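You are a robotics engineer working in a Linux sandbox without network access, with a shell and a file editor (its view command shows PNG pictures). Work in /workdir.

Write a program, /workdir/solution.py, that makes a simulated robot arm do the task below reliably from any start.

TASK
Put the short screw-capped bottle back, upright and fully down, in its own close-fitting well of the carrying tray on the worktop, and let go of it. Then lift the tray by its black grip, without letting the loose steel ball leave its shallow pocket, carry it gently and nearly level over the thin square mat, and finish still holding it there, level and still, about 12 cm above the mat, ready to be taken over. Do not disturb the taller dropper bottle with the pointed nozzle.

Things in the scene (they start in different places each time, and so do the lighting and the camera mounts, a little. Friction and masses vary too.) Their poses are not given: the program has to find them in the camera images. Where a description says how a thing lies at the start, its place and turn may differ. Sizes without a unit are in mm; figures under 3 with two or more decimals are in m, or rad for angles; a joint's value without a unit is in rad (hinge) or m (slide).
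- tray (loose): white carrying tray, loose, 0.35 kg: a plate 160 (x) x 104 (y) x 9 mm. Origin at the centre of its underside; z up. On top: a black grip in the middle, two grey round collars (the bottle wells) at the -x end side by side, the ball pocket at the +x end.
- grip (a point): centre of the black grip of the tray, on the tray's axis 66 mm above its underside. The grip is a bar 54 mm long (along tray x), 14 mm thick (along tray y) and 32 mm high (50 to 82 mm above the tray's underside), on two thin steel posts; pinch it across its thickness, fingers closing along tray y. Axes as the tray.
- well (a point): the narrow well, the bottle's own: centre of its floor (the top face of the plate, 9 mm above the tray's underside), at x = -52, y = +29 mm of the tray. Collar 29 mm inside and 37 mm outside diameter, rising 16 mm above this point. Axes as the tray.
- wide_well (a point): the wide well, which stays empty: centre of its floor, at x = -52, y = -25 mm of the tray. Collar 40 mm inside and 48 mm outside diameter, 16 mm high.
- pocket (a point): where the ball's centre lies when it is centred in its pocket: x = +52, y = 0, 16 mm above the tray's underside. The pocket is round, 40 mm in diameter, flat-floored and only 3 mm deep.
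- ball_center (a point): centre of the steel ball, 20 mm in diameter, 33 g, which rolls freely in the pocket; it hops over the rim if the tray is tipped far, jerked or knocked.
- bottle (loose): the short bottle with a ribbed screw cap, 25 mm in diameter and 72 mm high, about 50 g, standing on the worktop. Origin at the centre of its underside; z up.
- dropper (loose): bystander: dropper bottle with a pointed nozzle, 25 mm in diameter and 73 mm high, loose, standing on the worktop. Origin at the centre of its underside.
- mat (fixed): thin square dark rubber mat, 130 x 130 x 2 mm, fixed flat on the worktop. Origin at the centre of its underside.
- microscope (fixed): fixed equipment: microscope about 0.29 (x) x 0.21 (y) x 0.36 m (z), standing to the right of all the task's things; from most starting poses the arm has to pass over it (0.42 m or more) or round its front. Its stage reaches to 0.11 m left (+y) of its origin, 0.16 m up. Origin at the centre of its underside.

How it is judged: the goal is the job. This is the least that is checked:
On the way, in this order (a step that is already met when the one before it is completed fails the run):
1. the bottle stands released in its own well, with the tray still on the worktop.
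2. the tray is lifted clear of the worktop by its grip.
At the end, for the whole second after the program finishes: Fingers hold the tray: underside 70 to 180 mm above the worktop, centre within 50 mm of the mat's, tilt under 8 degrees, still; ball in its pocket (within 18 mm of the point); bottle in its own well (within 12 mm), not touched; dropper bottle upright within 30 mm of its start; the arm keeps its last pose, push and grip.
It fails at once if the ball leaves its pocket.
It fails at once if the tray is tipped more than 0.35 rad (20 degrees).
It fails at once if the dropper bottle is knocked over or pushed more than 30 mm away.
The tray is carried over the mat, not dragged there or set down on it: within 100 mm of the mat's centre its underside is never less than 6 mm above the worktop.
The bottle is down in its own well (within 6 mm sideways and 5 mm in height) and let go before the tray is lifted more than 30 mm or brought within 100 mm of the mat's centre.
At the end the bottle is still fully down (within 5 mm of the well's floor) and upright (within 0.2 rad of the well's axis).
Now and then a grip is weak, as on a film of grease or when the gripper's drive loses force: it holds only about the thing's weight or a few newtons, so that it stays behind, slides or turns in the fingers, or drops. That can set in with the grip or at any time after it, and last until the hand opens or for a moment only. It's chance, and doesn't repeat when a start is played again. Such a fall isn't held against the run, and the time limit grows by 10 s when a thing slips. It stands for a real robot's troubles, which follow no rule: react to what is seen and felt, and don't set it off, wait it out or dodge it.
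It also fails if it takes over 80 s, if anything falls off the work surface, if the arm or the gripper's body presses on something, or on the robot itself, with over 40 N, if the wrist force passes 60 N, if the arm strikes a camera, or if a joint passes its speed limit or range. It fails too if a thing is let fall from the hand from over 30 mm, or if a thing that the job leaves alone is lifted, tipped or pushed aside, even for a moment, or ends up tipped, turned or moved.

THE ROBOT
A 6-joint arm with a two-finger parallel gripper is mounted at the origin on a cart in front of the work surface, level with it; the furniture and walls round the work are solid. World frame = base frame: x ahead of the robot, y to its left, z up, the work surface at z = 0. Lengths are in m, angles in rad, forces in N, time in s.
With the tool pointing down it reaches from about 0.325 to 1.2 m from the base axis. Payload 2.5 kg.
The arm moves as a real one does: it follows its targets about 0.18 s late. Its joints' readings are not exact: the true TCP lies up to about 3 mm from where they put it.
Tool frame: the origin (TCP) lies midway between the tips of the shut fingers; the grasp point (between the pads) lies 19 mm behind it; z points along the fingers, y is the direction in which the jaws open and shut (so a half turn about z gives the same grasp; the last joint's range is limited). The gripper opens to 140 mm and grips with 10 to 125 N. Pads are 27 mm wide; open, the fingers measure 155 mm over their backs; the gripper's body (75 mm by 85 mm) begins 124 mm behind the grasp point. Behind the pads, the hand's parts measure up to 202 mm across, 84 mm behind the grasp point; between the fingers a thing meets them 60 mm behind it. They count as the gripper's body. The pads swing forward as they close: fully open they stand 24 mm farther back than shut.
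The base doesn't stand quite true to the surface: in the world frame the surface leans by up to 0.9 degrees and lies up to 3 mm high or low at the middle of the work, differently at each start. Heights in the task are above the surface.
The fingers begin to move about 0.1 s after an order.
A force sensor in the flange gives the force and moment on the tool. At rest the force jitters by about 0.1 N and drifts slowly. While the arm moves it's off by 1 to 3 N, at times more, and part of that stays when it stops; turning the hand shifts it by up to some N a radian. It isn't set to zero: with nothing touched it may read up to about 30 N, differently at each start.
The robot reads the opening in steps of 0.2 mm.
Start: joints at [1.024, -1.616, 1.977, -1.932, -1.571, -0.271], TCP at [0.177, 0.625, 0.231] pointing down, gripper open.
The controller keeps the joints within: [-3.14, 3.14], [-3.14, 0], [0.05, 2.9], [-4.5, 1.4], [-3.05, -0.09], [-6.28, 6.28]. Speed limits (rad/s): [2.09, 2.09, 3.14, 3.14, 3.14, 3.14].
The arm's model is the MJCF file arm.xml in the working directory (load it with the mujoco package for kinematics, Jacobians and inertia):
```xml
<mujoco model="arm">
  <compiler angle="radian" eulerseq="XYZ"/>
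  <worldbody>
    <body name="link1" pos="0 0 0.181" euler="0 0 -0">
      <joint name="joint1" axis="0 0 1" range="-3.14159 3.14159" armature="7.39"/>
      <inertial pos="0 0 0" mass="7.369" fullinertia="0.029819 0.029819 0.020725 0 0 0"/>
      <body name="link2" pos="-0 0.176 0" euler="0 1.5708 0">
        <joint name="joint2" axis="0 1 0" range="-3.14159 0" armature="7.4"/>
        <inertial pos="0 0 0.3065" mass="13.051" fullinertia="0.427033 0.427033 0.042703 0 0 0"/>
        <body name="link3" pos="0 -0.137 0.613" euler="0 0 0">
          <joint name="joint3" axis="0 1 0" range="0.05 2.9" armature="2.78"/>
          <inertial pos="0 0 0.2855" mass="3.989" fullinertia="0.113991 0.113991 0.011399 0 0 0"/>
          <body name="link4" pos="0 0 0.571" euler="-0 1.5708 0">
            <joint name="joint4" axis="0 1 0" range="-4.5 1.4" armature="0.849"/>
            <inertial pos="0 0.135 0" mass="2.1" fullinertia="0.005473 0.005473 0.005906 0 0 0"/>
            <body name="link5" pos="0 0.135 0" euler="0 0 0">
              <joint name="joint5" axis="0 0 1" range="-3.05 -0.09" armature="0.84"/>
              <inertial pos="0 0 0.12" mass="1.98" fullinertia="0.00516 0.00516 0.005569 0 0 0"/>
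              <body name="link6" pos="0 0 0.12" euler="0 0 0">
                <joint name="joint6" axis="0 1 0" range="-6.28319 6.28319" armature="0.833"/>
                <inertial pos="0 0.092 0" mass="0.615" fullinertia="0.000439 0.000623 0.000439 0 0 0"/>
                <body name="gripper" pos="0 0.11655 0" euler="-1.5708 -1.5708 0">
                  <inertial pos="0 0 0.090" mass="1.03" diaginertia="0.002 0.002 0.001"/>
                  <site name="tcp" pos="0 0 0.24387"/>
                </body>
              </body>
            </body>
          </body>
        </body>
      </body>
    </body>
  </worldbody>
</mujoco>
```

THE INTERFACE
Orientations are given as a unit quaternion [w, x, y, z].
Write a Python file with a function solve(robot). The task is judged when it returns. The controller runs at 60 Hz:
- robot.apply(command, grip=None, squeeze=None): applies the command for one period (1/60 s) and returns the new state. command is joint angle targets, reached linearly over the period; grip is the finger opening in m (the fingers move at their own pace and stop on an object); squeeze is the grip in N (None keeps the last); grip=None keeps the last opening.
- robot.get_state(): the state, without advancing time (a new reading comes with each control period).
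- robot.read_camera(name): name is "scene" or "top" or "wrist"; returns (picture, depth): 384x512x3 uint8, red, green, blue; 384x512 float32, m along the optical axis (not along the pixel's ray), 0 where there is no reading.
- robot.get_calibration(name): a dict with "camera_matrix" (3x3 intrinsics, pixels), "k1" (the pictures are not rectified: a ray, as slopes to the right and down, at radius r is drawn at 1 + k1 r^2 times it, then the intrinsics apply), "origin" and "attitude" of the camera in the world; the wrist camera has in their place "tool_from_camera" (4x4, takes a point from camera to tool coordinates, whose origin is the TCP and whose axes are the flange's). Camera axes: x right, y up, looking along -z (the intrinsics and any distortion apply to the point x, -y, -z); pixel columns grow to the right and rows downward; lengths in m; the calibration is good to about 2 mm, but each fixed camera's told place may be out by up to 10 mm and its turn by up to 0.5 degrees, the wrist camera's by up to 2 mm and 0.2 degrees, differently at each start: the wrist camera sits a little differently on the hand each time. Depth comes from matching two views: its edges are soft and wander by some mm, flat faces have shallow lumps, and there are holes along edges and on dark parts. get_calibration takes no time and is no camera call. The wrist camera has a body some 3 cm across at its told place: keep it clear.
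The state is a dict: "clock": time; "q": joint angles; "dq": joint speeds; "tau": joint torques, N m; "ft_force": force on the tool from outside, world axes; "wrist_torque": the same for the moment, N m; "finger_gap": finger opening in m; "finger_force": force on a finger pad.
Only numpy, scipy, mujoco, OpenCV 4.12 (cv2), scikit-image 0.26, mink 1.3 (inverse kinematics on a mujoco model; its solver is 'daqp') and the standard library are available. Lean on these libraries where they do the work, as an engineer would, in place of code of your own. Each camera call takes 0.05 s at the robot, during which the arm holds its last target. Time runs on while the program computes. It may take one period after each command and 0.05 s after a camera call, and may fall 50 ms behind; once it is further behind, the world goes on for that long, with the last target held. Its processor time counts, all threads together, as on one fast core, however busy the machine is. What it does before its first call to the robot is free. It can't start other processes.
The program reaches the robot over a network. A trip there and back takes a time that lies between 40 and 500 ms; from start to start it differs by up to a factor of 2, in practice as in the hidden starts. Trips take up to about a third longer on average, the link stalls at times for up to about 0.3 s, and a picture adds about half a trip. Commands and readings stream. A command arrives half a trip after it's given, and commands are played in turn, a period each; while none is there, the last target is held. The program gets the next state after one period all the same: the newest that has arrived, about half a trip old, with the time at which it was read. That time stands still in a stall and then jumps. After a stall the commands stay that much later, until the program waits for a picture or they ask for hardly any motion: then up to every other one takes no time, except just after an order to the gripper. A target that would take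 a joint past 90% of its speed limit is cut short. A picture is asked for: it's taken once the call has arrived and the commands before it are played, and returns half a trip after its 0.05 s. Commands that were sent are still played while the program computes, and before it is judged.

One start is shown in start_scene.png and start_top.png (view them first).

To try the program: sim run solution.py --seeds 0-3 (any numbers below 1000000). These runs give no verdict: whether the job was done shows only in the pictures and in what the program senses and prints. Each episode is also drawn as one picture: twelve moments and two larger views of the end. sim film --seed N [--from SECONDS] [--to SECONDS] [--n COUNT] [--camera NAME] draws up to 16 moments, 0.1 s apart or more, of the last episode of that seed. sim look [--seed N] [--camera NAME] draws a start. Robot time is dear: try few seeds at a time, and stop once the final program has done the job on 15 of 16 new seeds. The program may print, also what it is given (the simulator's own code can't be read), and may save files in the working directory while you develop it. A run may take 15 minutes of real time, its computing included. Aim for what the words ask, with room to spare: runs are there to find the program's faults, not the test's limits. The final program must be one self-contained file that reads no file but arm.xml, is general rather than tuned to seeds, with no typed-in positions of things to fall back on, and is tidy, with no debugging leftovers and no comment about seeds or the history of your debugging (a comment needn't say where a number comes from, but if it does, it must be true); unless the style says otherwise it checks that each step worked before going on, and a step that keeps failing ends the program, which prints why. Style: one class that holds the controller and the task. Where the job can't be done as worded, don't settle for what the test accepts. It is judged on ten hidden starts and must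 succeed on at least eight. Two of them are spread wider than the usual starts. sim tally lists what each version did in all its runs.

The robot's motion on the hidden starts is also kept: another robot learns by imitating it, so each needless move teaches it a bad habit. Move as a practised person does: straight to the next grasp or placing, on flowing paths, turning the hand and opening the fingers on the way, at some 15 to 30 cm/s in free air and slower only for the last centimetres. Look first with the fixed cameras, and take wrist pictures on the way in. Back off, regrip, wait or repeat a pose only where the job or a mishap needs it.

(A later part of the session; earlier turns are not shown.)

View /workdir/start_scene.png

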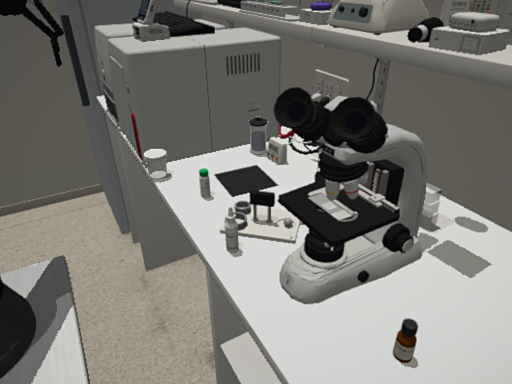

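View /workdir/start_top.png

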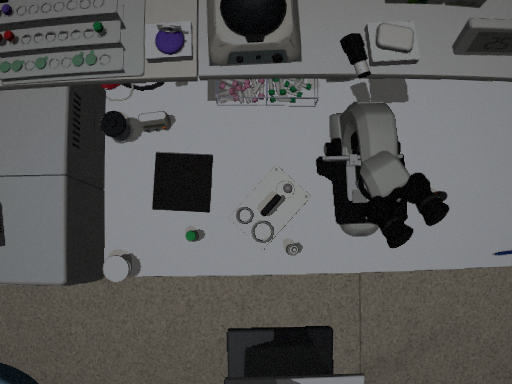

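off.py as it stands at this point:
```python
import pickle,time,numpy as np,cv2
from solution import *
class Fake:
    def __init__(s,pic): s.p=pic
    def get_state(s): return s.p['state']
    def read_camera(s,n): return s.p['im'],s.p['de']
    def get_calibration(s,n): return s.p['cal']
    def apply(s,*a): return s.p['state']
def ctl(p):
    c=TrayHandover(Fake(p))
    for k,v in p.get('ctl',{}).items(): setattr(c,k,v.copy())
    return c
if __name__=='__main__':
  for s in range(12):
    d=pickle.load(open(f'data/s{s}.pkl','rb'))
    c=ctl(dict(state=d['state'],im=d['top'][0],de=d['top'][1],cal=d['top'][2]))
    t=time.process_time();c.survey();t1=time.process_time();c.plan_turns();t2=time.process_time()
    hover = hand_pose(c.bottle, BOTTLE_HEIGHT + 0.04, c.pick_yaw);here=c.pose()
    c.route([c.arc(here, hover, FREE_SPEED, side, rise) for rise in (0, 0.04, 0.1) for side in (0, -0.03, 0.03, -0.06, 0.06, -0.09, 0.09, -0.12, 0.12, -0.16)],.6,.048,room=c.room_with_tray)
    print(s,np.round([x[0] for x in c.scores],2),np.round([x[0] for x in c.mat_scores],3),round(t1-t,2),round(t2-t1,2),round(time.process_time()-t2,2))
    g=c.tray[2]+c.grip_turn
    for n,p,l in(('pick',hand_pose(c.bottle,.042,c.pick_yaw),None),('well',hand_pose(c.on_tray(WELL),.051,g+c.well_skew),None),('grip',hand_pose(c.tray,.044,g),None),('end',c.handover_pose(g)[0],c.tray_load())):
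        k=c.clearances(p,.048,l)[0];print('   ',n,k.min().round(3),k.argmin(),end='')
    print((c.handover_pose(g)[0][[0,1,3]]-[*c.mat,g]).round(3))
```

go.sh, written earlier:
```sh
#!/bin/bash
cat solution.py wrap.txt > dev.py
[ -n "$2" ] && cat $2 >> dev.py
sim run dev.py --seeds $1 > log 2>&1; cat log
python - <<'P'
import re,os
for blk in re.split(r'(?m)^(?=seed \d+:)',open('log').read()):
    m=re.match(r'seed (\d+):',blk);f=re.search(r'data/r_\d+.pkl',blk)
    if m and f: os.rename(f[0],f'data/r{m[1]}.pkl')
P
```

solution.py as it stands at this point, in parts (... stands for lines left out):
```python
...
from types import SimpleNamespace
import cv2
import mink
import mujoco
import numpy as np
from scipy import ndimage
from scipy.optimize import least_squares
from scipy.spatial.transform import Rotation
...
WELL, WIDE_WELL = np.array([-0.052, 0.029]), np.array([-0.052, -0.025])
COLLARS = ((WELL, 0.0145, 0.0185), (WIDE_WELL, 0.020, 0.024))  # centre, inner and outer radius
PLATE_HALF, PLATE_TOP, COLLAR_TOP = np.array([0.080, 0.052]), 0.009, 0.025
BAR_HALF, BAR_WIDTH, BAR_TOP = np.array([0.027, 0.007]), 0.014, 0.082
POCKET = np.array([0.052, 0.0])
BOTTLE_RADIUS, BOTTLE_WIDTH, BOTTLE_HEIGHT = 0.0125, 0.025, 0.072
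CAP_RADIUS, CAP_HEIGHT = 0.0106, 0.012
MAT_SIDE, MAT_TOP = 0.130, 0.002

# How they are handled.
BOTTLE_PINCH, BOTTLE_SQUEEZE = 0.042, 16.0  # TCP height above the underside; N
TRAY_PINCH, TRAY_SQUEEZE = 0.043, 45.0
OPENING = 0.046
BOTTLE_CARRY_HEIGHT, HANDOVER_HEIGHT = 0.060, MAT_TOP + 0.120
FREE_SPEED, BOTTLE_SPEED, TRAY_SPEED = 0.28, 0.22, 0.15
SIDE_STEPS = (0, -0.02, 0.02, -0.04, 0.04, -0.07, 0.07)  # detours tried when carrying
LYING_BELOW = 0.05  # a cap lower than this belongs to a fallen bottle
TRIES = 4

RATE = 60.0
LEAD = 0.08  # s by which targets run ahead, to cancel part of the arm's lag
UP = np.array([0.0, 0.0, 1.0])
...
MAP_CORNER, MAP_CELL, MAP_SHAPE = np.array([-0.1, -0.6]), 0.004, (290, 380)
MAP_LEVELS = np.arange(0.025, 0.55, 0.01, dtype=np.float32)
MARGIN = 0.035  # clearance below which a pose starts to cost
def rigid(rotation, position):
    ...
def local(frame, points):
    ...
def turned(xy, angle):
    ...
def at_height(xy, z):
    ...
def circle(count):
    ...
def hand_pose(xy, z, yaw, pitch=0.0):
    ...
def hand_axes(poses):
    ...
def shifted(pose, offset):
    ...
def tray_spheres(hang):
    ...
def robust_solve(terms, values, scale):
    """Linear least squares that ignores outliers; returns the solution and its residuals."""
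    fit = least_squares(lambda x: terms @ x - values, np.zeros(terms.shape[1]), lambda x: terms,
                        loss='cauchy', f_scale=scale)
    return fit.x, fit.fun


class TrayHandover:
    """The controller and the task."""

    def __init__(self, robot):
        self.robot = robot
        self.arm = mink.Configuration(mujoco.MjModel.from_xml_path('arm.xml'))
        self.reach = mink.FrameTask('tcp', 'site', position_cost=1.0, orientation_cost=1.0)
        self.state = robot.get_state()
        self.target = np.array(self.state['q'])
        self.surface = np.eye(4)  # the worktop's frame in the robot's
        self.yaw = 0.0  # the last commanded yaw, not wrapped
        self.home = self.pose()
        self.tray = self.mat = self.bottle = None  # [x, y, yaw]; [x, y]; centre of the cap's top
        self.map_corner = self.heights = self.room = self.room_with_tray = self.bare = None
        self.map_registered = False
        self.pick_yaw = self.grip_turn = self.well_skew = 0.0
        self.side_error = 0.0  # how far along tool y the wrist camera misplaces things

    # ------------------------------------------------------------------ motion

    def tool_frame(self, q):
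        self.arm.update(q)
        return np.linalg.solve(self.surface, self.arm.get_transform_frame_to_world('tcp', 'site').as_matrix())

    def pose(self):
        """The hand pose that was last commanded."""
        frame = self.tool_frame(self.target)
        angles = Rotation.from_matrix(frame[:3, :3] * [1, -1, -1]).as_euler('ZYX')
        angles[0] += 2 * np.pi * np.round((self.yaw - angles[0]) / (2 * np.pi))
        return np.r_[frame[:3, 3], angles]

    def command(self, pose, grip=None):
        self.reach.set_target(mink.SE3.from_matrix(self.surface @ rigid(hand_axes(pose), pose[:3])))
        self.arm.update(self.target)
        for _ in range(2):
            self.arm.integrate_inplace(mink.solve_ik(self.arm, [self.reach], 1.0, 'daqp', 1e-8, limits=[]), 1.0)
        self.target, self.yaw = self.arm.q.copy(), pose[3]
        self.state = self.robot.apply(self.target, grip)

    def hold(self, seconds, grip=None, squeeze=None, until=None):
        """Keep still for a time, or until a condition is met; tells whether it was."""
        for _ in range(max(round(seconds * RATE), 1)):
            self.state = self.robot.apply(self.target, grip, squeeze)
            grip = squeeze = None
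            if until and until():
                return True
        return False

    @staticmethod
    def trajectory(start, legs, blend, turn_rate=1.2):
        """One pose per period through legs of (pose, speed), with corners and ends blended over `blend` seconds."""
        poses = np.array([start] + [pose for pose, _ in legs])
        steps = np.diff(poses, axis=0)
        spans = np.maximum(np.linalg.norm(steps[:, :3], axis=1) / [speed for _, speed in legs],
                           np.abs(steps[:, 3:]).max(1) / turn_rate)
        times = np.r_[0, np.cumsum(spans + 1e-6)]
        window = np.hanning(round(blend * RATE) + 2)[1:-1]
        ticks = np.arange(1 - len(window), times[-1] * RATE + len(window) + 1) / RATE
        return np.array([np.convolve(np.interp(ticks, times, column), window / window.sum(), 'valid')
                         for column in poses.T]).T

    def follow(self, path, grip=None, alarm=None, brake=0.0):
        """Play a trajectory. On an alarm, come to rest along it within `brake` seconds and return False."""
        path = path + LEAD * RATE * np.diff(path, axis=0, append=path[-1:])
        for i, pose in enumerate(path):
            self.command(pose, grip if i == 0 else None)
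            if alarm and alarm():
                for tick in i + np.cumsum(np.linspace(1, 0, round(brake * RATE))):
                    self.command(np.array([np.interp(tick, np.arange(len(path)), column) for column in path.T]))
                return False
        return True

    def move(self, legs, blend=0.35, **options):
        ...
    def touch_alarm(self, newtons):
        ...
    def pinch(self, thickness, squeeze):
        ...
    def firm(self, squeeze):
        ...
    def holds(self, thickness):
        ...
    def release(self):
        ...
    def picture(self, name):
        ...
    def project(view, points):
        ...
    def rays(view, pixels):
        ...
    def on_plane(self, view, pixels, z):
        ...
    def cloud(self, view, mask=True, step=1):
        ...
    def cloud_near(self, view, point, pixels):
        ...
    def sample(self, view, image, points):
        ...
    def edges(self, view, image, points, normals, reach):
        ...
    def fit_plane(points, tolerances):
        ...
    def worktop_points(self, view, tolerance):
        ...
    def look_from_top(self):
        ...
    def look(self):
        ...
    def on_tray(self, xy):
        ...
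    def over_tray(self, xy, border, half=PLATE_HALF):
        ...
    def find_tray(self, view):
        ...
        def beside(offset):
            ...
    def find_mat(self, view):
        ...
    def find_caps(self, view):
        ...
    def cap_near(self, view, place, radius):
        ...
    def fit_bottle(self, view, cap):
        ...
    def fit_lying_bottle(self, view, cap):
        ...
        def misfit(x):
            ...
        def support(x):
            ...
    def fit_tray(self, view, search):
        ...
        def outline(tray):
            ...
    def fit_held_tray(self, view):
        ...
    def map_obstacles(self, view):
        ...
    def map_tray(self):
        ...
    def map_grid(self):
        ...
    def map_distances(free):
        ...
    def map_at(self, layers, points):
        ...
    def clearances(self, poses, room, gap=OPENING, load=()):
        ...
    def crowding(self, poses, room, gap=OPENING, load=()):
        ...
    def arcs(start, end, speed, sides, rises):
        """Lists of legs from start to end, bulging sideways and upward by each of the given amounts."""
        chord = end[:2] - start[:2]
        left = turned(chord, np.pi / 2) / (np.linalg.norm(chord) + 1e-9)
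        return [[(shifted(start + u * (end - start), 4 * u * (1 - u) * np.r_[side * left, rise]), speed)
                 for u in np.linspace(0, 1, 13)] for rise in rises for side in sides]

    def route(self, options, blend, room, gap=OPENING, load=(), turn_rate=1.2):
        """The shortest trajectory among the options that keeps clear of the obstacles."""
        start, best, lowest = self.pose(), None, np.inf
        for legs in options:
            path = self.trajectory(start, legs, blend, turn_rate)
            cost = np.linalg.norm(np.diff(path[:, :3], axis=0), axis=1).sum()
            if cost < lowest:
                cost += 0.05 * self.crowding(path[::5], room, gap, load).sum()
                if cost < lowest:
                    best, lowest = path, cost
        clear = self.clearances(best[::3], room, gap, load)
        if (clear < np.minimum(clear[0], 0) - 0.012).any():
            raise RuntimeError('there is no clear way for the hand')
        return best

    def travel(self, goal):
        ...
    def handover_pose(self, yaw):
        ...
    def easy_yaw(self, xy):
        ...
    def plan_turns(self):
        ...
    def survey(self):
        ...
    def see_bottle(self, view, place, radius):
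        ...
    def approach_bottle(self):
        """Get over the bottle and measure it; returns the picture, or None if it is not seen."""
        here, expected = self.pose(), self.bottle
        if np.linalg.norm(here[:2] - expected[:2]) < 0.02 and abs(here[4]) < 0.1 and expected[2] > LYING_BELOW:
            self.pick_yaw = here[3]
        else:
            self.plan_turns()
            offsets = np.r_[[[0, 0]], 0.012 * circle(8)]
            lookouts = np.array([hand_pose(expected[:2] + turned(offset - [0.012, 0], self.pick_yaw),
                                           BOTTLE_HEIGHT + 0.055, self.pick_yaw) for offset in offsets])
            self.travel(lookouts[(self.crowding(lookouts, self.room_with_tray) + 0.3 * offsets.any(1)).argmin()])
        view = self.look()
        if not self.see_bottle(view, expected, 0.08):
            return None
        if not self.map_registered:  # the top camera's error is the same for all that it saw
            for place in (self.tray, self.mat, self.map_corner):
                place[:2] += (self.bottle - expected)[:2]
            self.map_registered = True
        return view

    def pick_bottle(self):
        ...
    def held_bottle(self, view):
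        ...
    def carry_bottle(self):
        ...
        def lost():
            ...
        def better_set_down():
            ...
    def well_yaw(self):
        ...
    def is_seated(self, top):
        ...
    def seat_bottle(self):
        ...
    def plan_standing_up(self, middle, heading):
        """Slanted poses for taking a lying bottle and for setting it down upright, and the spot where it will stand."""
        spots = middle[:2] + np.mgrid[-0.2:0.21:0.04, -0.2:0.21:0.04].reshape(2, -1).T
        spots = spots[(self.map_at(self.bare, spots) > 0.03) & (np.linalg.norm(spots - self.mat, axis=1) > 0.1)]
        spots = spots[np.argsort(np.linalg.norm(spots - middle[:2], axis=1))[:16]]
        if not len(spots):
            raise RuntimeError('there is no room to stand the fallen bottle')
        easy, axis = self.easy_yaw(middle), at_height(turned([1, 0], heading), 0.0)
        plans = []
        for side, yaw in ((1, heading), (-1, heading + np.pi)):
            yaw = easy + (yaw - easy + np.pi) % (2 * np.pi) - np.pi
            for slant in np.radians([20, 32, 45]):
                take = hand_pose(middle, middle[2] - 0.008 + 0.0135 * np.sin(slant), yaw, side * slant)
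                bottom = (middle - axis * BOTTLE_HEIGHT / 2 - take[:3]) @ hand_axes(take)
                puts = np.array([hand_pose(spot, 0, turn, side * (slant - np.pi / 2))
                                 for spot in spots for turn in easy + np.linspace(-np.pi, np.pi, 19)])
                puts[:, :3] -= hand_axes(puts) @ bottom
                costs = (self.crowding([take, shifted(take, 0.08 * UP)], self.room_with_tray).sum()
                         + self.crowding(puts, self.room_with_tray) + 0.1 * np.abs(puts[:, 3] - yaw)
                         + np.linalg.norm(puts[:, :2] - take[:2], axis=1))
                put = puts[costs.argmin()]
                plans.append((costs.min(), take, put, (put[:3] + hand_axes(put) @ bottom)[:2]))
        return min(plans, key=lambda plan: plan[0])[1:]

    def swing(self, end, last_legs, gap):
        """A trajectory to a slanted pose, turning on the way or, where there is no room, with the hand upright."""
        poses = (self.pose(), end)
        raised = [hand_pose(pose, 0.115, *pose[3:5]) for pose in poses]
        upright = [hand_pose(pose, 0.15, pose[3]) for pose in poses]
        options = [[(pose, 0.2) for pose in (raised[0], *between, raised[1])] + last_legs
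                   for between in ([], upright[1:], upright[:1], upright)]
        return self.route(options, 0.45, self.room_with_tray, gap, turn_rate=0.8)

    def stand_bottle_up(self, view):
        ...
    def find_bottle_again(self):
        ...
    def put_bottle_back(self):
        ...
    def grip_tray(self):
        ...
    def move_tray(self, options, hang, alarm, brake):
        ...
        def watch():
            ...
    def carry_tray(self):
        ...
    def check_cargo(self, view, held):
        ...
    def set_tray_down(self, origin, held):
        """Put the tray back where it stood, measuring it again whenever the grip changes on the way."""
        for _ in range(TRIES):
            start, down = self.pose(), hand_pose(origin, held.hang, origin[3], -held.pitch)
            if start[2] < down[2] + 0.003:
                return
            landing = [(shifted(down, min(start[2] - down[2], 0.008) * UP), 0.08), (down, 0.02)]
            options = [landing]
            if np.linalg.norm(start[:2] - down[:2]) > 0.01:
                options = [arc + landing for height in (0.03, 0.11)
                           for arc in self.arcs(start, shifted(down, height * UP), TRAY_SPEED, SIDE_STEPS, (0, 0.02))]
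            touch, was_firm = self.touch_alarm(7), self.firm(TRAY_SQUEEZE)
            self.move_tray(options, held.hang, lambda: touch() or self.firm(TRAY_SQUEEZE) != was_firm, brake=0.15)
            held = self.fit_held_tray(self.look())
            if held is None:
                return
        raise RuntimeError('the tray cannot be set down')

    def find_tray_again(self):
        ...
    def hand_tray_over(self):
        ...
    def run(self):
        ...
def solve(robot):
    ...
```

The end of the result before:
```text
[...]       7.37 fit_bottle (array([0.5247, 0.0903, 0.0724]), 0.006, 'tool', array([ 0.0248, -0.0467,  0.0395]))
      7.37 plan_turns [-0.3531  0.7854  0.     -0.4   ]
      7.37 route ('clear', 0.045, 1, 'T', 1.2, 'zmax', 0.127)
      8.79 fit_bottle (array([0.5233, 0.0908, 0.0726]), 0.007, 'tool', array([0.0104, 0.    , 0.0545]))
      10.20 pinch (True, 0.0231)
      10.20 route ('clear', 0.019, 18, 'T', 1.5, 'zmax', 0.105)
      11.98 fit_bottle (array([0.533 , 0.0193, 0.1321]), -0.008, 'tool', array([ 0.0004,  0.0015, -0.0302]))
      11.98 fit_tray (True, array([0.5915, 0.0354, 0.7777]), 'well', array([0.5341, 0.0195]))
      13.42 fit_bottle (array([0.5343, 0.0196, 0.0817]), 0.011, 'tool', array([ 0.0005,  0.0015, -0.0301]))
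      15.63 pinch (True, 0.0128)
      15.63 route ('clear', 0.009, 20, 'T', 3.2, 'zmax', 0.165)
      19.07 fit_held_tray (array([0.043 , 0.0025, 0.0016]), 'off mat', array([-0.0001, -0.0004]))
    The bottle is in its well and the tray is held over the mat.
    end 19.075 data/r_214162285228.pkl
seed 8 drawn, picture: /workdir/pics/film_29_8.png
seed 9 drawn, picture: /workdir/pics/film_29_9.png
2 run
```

```bash
cd /workdir; cat > frc.py <<'E'
from off import *
import sys
s,a,b=sys.argv[1],float(sys.argv[2]),float(sys.argv[3]);st=int(sys.argv[4])
pics,log=pickle.load(open(f'data/r{s}.pkl','rb'));c=ctl(pics[-1]);L=[l for l in log if a<l[2]['clock']<b];f0=L[0][2]['ft_force']
for q,g,x in L[::st]: print('  %.2f z %.1f cmd %.1f'%(x['clock'],1e3*c.tool_frame(x['q'])[2,3],1e3*c.tool_frame(q)[2,3]),(x['ft_force']-f0).round(1),round(x['finger_force'],1),round(x['finger_gap']*1e3,1))
E
python frc.py 8 15.4 16.8 5; python frc.py 8 19.7 21.1 4; sim film --seed 8 --from 9 --to 23 --n 16
```

```text
  15.41 z 38.5 cmd 18.0 [0. 0. 0.] 0.0 45.9
  15.49 z 33.6 cmd 13.6 [ 0.1 -0.6  1.6] 0.0 45.9
  15.57 z 29.3 cmd 10.4 [-0.2 -0.3  0.8] 0.0 45.9
  15.66 z 24.1 cmd 9.1 [ 0.1 -0.5  1.1] 0.0 45.9
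  15.74 z 19.4 cmd 9.1 [ 0.1 -1.1  0.4] 0.0 45.9
  15.82 z 15.5 cmd 9.3 [-0.4 -1.4  0.9] 0.0 45.9
  15.91 z 12.0 cmd 9.4 [ 0.2 -1.   0.5] 0.0 45.9
  15.99 z 10.2 cmd 9.4 [-0.2 -0.9  0. ] 0.0 45.9
  16.07 z 9.6 cmd 9.4 [-0.3 -0.7  0.7] 0.0 45.9
  16.16 z 9.5 cmd 9.4 [-0.3 -0.9  0.7] 0.0 32.2
  16.24 z 9.4 cmd 9.4 [ 0.5 -2.3  1.1] 0.3 26.8
  16.32 z 9.4 cmd 9.4 [-0.6 -0.8  2.8] 17.2 23.1
  16.41 z 9.4 cmd 10.8 [-0.8 -0.6  2.2] 17.2 23.1
  16.49 z 9.4 cmd 17.5 [-0.4 -0.4  2. ] 17.2 23.1
  16.57 z 9.6 cmd 30.9 [-0.2 -1.  -0.1] 17.1 23.1
  16.66 z 11.4 cmd 48.1 [-0.6 -0.9 -1.7] 17.1 23.1
  16.74 z 17.2 cmd 65.4 [ 0.  -0.5 -1.3] 17.1 23.1
  19.71 z 58.0 cmd 41.1 [0. 0. 0.] 17.1 23.1
  19.77 z 52.2 cmd 41.5 [-0.3 -2.1 -1.5] 17.1 23.1
  19.84 z 46.7 cmd 41.8 [-0.5 -1.3 -1.5] 17.1 23.1
  19.91 z 43.8 cmd 41.8 [-0.3 -1.7 -1.2] 17.1 23.1
  19.98 z 42.5 cmd 41.8 [ 0.  -1.7 -1.5] 17.1 23.1
  20.04 z 42.1 cmd 41.8 [ 0.  -1.3 -1.4] 17.1 23.1
  20.11 z 41.9 cmd 41.3 [-0.3 -1.7 -1.1] 17.1 23.1
  20.18 z 41.8 cmd 40.4 [-0.3 -1.7 -1.3] 17.1 23.1
  20.24 z 41.8 cmd 39.5 [-0.2 -1.7 -1.4] 17.1 23.1
  20.31 z 41.6 cmd 38.7 [ 0.2 -1.9 -0.8] 17.1 23.1
  20.38 z 41.1 cmd 37.9 [-0.2 -2.  -0.7] 17.1 23.1
  20.44 z 40.4 cmd 37.1 [-1.  -1.3 -1.4] 17.1 23.1
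  20.51 z 39.6 cmd 36.3 [-0.5 -1.8 -1.4] 17.1 23.1
  20.57 z 38.9 cmd 35.5 [ 0.3 -1.6 -1.4] 17.1 23.1
  20.64 z 38.2 cmd 34.9 [-4.6 -3.2 14.5] 17.8 23.1
  20.71 z 37.7 cmd 34.9 [-6.1 -4.  28.1] 18.3 23.1
  20.77 z 37.1 cmd 34.9 [-1.4 -3.7 27.1] 18.0 23.1
  20.84 z 36.4 cmd 34.9 [-1.  -3.4 12.2] 6.8 23.9
  20.91 z 35.4 cmd 34.9 [ 0.3 -1.6 -0.5] 0.0 39.2
  20.98 z 35.1 cmd 35.8 [-0.1 -1.9 -0.5] 0.0 45.9
  21.04 z 35.0 cmd 38.5 [-0.1 -1.5 -0.7] 0.0 45.9
picture: /workdir/pics/part_0_8.png
```

View /workdir/pics/part_0_8.png

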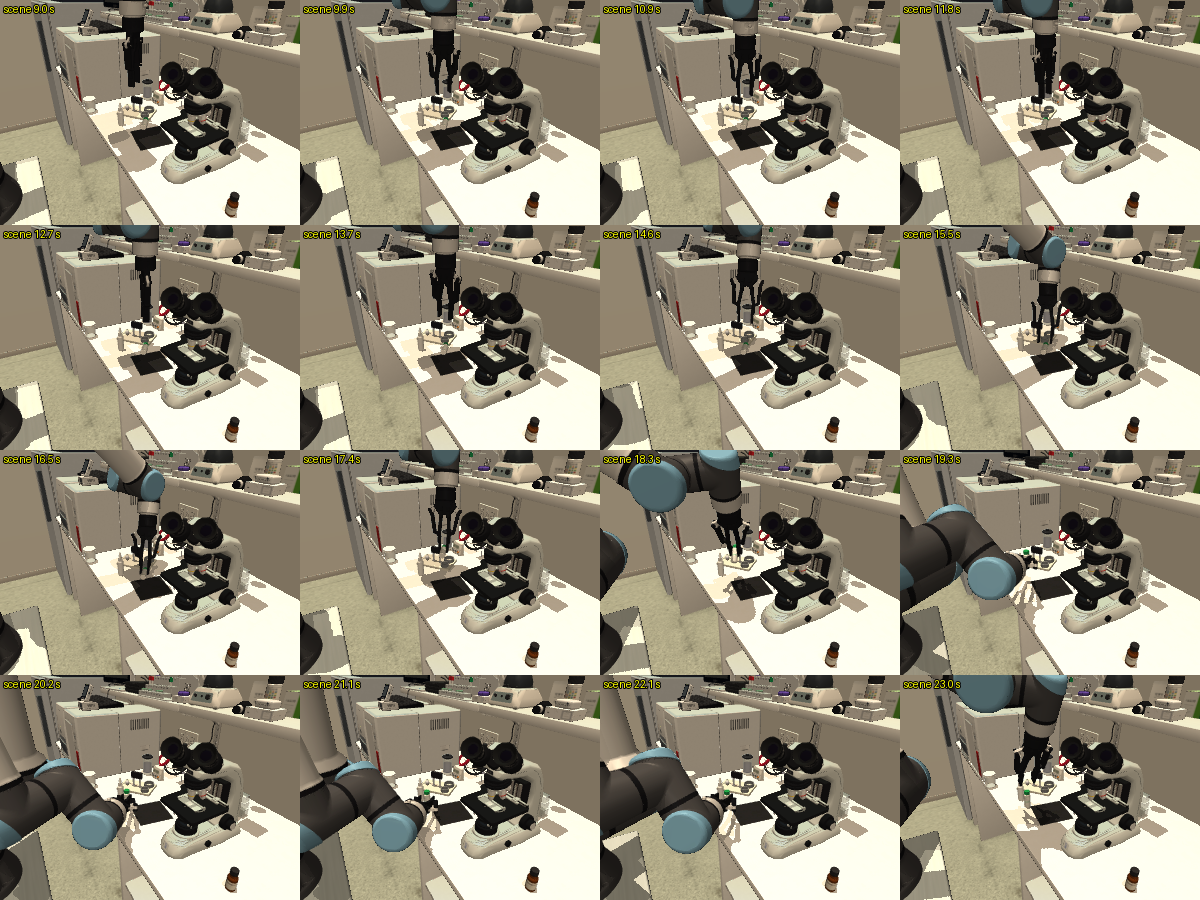

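```bash
cd /workdir; python - <<'E'
s=open('solution.py').read()
def rep(a,b):
    global s
    assert s.count(a)==1,a
    s=s.replace(a,b)
rep("0.043, 45.0","0.043, 34.0")
rep('''        """Play a trajectory. On an alarm, come to rest along it within `brake` seconds and return False."""''',
'''        """Play a trajectory; False if an alarm ends it.

        The hand then comes to rest along the path within `brake` seconds or, with none, goes back to where it was
        when the alarm was raised, which takes the pressure off a contact.
        """''')
rep('''for column in path.T]))
                return False''','''for column in path.T]))
                if not brake:
                    for self.target in np.linspace(self.target, self.state['q'], 5)[1:]:
                        self.hold(0)
                return False''')
rep('''                    for self.target in np.linspace(self.target, self.state['q'], 5)[1:]:
                        self.hold(0)''','''                    for target in np.linspace(self.target, self.state['q'], 5)[1:]:
                        self.target, self.state = target, self.robot.apply(target)''')
rep("np.abs(steps[:, 3:]).max(1) / turn_rate)","(np.abs(steps[:, 3:]) / [turn_rate, TILT_RATE, TILT_RATE]).max(1))")
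rep("turn_rate=1.2):\n        \"\"\"One","turn_rate=TURN_RATE):\n        \"\"\"One")
rep("load=(), turn_rate=1.2)","load=(), turn_rate=TURN_RATE)")
rep("gap, turn_rate=0.8)","gap)")
rep("SIDE_STEPS = (","TURN_RATE, TILT_RATE = 1.3, 0.8  # rad/s\nSIDE_STEPS = (")
rep("0.1 * np.abs(puts[:, 3] - yaw)\n","0.1 * np.abs(puts[:, 3] - yaw)\n                         + 0.1 * abs(yaw - self.yaw) ")
rep("self.yaw)                          + np","self.yaw) + np")
rep("axis * BOTTLE_HEIGHT / 2 - take","axis * (BOTTLE_HEIGHT / 2 + 0.001) - take")
rep("""start, down = self.pose(), hand_pose(origin, held.hang, origin[3], -held.pitch)
            if start[2] < down[2] + 0.003:""","""start, down = self.pose(), hand_pose(origin, held.hang + 0.001, origin[3], -held.pitch)
            if start[2] < down[2] + 0.002:""")
rep("""            self.plan_turns()
            offsets""","""            self.plan_turns()
            if expected[2] < LYING_BELOW:
                self.pick_yaw = here[3] + self.easy_yaw(expected) - self.easy_yaw(here)
            offsets""")
open('solution.py','w').write(s)
E
cat > hook_tray.txt <<'E'

_S={'n':0,'done':False,'t':0}
def _hook(s,c,grip,squeeze):
    st=s.ctl.state
    if not _S['done']:
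        if st['finger_force']>25 and st['finger_gap']<.016: _S['n']+=1
        if _S['n']==75: _S['done']=True;_S['t']=1;return c,0.03,squeeze
    elif 0<_S['t']<14:
        _S['t']+=1
        if _S['t']==14: return c,0.0,squeeze
    return c,grip,squeeze
E
cat > hook_weak.txt <<'E'

_S={'n':0,'done':False}
def _hook(s,c,grip,squeeze):
    st=s.ctl.state
    if not _S['done']:
        if st['finger_force']>25 and st['finger_gap']<.016: _S['n']+=1
        if _S['n']==120: _S['done']=True;return c,grip,10.
    return c,grip,squeeze
E
./go.sh 10 hook_tray.txt; ./go.sh 11 hook_weak.txt
```

```text
seed 10: ran (38.23 s, 0.45 s of it while the program computed)
  peaks (forces smoothed over 0.04 s; joint_speed as a share of its limit): {'wrist_N': 29.75, 'joint_speed': 0.82}
  printed:
      0.17 survey (array([0.5877, 0.3084, 0.838 ]), array([0.5456, 0.0745]), array([0.5058, 0.1887, 0.072 ]))
      0.17 plan_turns [-1.9118 -2.3036 -3.1416  0.    ]
      0.17 route ('clear', 0.028, 8, 'T', 3.0, 'zmax', 0.231)
      3.76 fit_bottle (array([0.5059, 0.1837, 0.0723]), -0.014, 'tool', array([ 0.0168, -0.003 ,  0.054 ]))
      5.19 pinch (True, 0.0231)
      5.19 route ('clear', 0.024, 18, 'T', 1.4, 'zmax', 0.105)
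      6.89 fit_bottle (array([0.5322, 0.2831, 0.1316]), 0.019, 'tool', array([ 0.    , -0.001 , -0.0297]))
      6.89 fit_tray (True, array([0.587 , 0.3045, 0.8631]), 'well', array([0.5311, 0.2839]))
      8.37 fit_bottle (array([0.5311, 0.2839, 0.0821]), 0.017, 'tool', array([ 0.0001, -0.001 , -0.0298]))
      10.61 pinch (True, 0.0132)
      10.61 route ('clear', 0.019, 20, 'T', 3.1, 'zmax', 0.165)
      12.43 follow False
      12.72 fit_held_tray None
    The tray is not held safely; gripping it anew.
      13.10 route ('clear', 0.06, 1, 'T', 0.8, 'zmax', 0.14)
      14.13 fit_tray (True, array([0.5759, 0.2536, 0.8419]), 'well', array([0.5196, 0.2342]))
      14.53 plan_turns [-2.2373 -2.2997 -3.1416  0.    ]
      14.53 route ('clear', 0.054, 0, 'T', 1.2, 'zmax', 0.141)
    The bottle is lying; standing it up.
      16.07 fit_lying_bottle (array([0.4541, 0.1142, 0.0125]), np.float64(4.143637170264405))
      16.07 route ('clear', 0.037, 6, 'T', 2.1, 'zmax', 0.127)
      18.68 pinch (True, 0.0231)
      18.68 route ('clear', 0.04, 8, 'T', 3.6, 'zmax', 0.115)
      23.12 follow False
      24.13 plan_turns [-2.1971 -2.2997 -3.1416  0.    ]
      24.13 route ('clear', 0.034, 16, 'T', 2.3, 'zmax', 0.127)
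      26.76 fit_bottle (array([0.4554, 0.1153, 0.0723]), 0.015, 'tool', array([ 0.0104, -0.0005,  0.0547]))
      28.19 pinch (True, 0.0231)
      28.19 route ('clear', 0.024, 18, 'T', 1.6, 'zmax', 0.105)
      30.03 fit_bottle (array([0.52  , 0.2328, 0.1319]), 0.007, 'tool', array([ 0.0002, -0.001 , -0.0297]))
      30.03 fit_tray (True, array([0.5764, 0.2537, 0.8352]), 'well', array([0.52  , 0.2346]))
      31.50 fit_bottle (array([0.5198, 0.2345, 0.0821]), 0.01, 'tool', array([ 0.0003, -0.0009, -0.0298]))
      33.81 pinch (True, 0.013)
      33.81 route ('clear', 0.053, 18, 'T', 2.7, 'zmax', 0.165)
      36.82 fit_held_tray (array([0.0429, 0.    , 0.0045]), 'off mat', array([0.    , 0.0003]))
    The bottle is in its well and the tray is held over the mat.
    end 36.8167 data/r_214307324384.pkl
seed 10 drawn, picture: /workdir/pics/film_30_10.png
1 run
seed 11: ran (15.51 s, 0.21 s of it while the program computed)
  peaks (forces smoothed over 0.04 s; joint_speed as a share of its limit): {'wrist_N': 4.76, 'joint_speed': 0.35}
  printed:
      0.17 survey (array([ 0.5659,  0.2329, -0.6805]), array([0.6089, 0.0562]), array([0.4534, 0.0502, 0.072 ]))
      0.17 plan_turns [2.2046 2.4611 3.1416 0.    ]
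      0.17 route ('clear', 0.053, 9, 'T', 2.9, 'zmax', 0.231)
      3.58 fit_bottle (array([0.4664, 0.0499, 0.0727]), -0.011, 'tool', array([0.0043, 0.0102, 0.0603]))
      5.05 pinch (True, 0.0232)
      5.05 route ('clear', 0.016, 18, 'T', 2.1, 'zmax', 0.106)
      7.47 fit_bottle (array([0.5568, 0.289 , 0.1323]), -0.004, 'tool', array([ 0.0007,  0.0014, -0.0303]))
      7.47 fit_tray (True, array([ 0.5805,  0.2327, -0.7106]), 'well', array([0.56  , 0.2886]))
      8.93 fit_bottle (array([0.56  , 0.2886, 0.0816]), -0.004, 'tool', array([ 0.0007,  0.0014, -0.0302]))
      11.18 pinch (True, 0.013)
      11.18 route ('clear', 0.029, 20, 'T', 2.7, 'zmax', 0.165)
      14.15 fit_held_tray (array([ 0.043 , -0.0005,  0.0015]), 'off mat', array([-0.    ,  0.0002]))
    The bottle is in its well and the tray is held over the mat.
    end 14.15 data/r_214341616980.pkl
seed 11 drawn, picture: /workdir/pics/film_31_11.png
1 run
```

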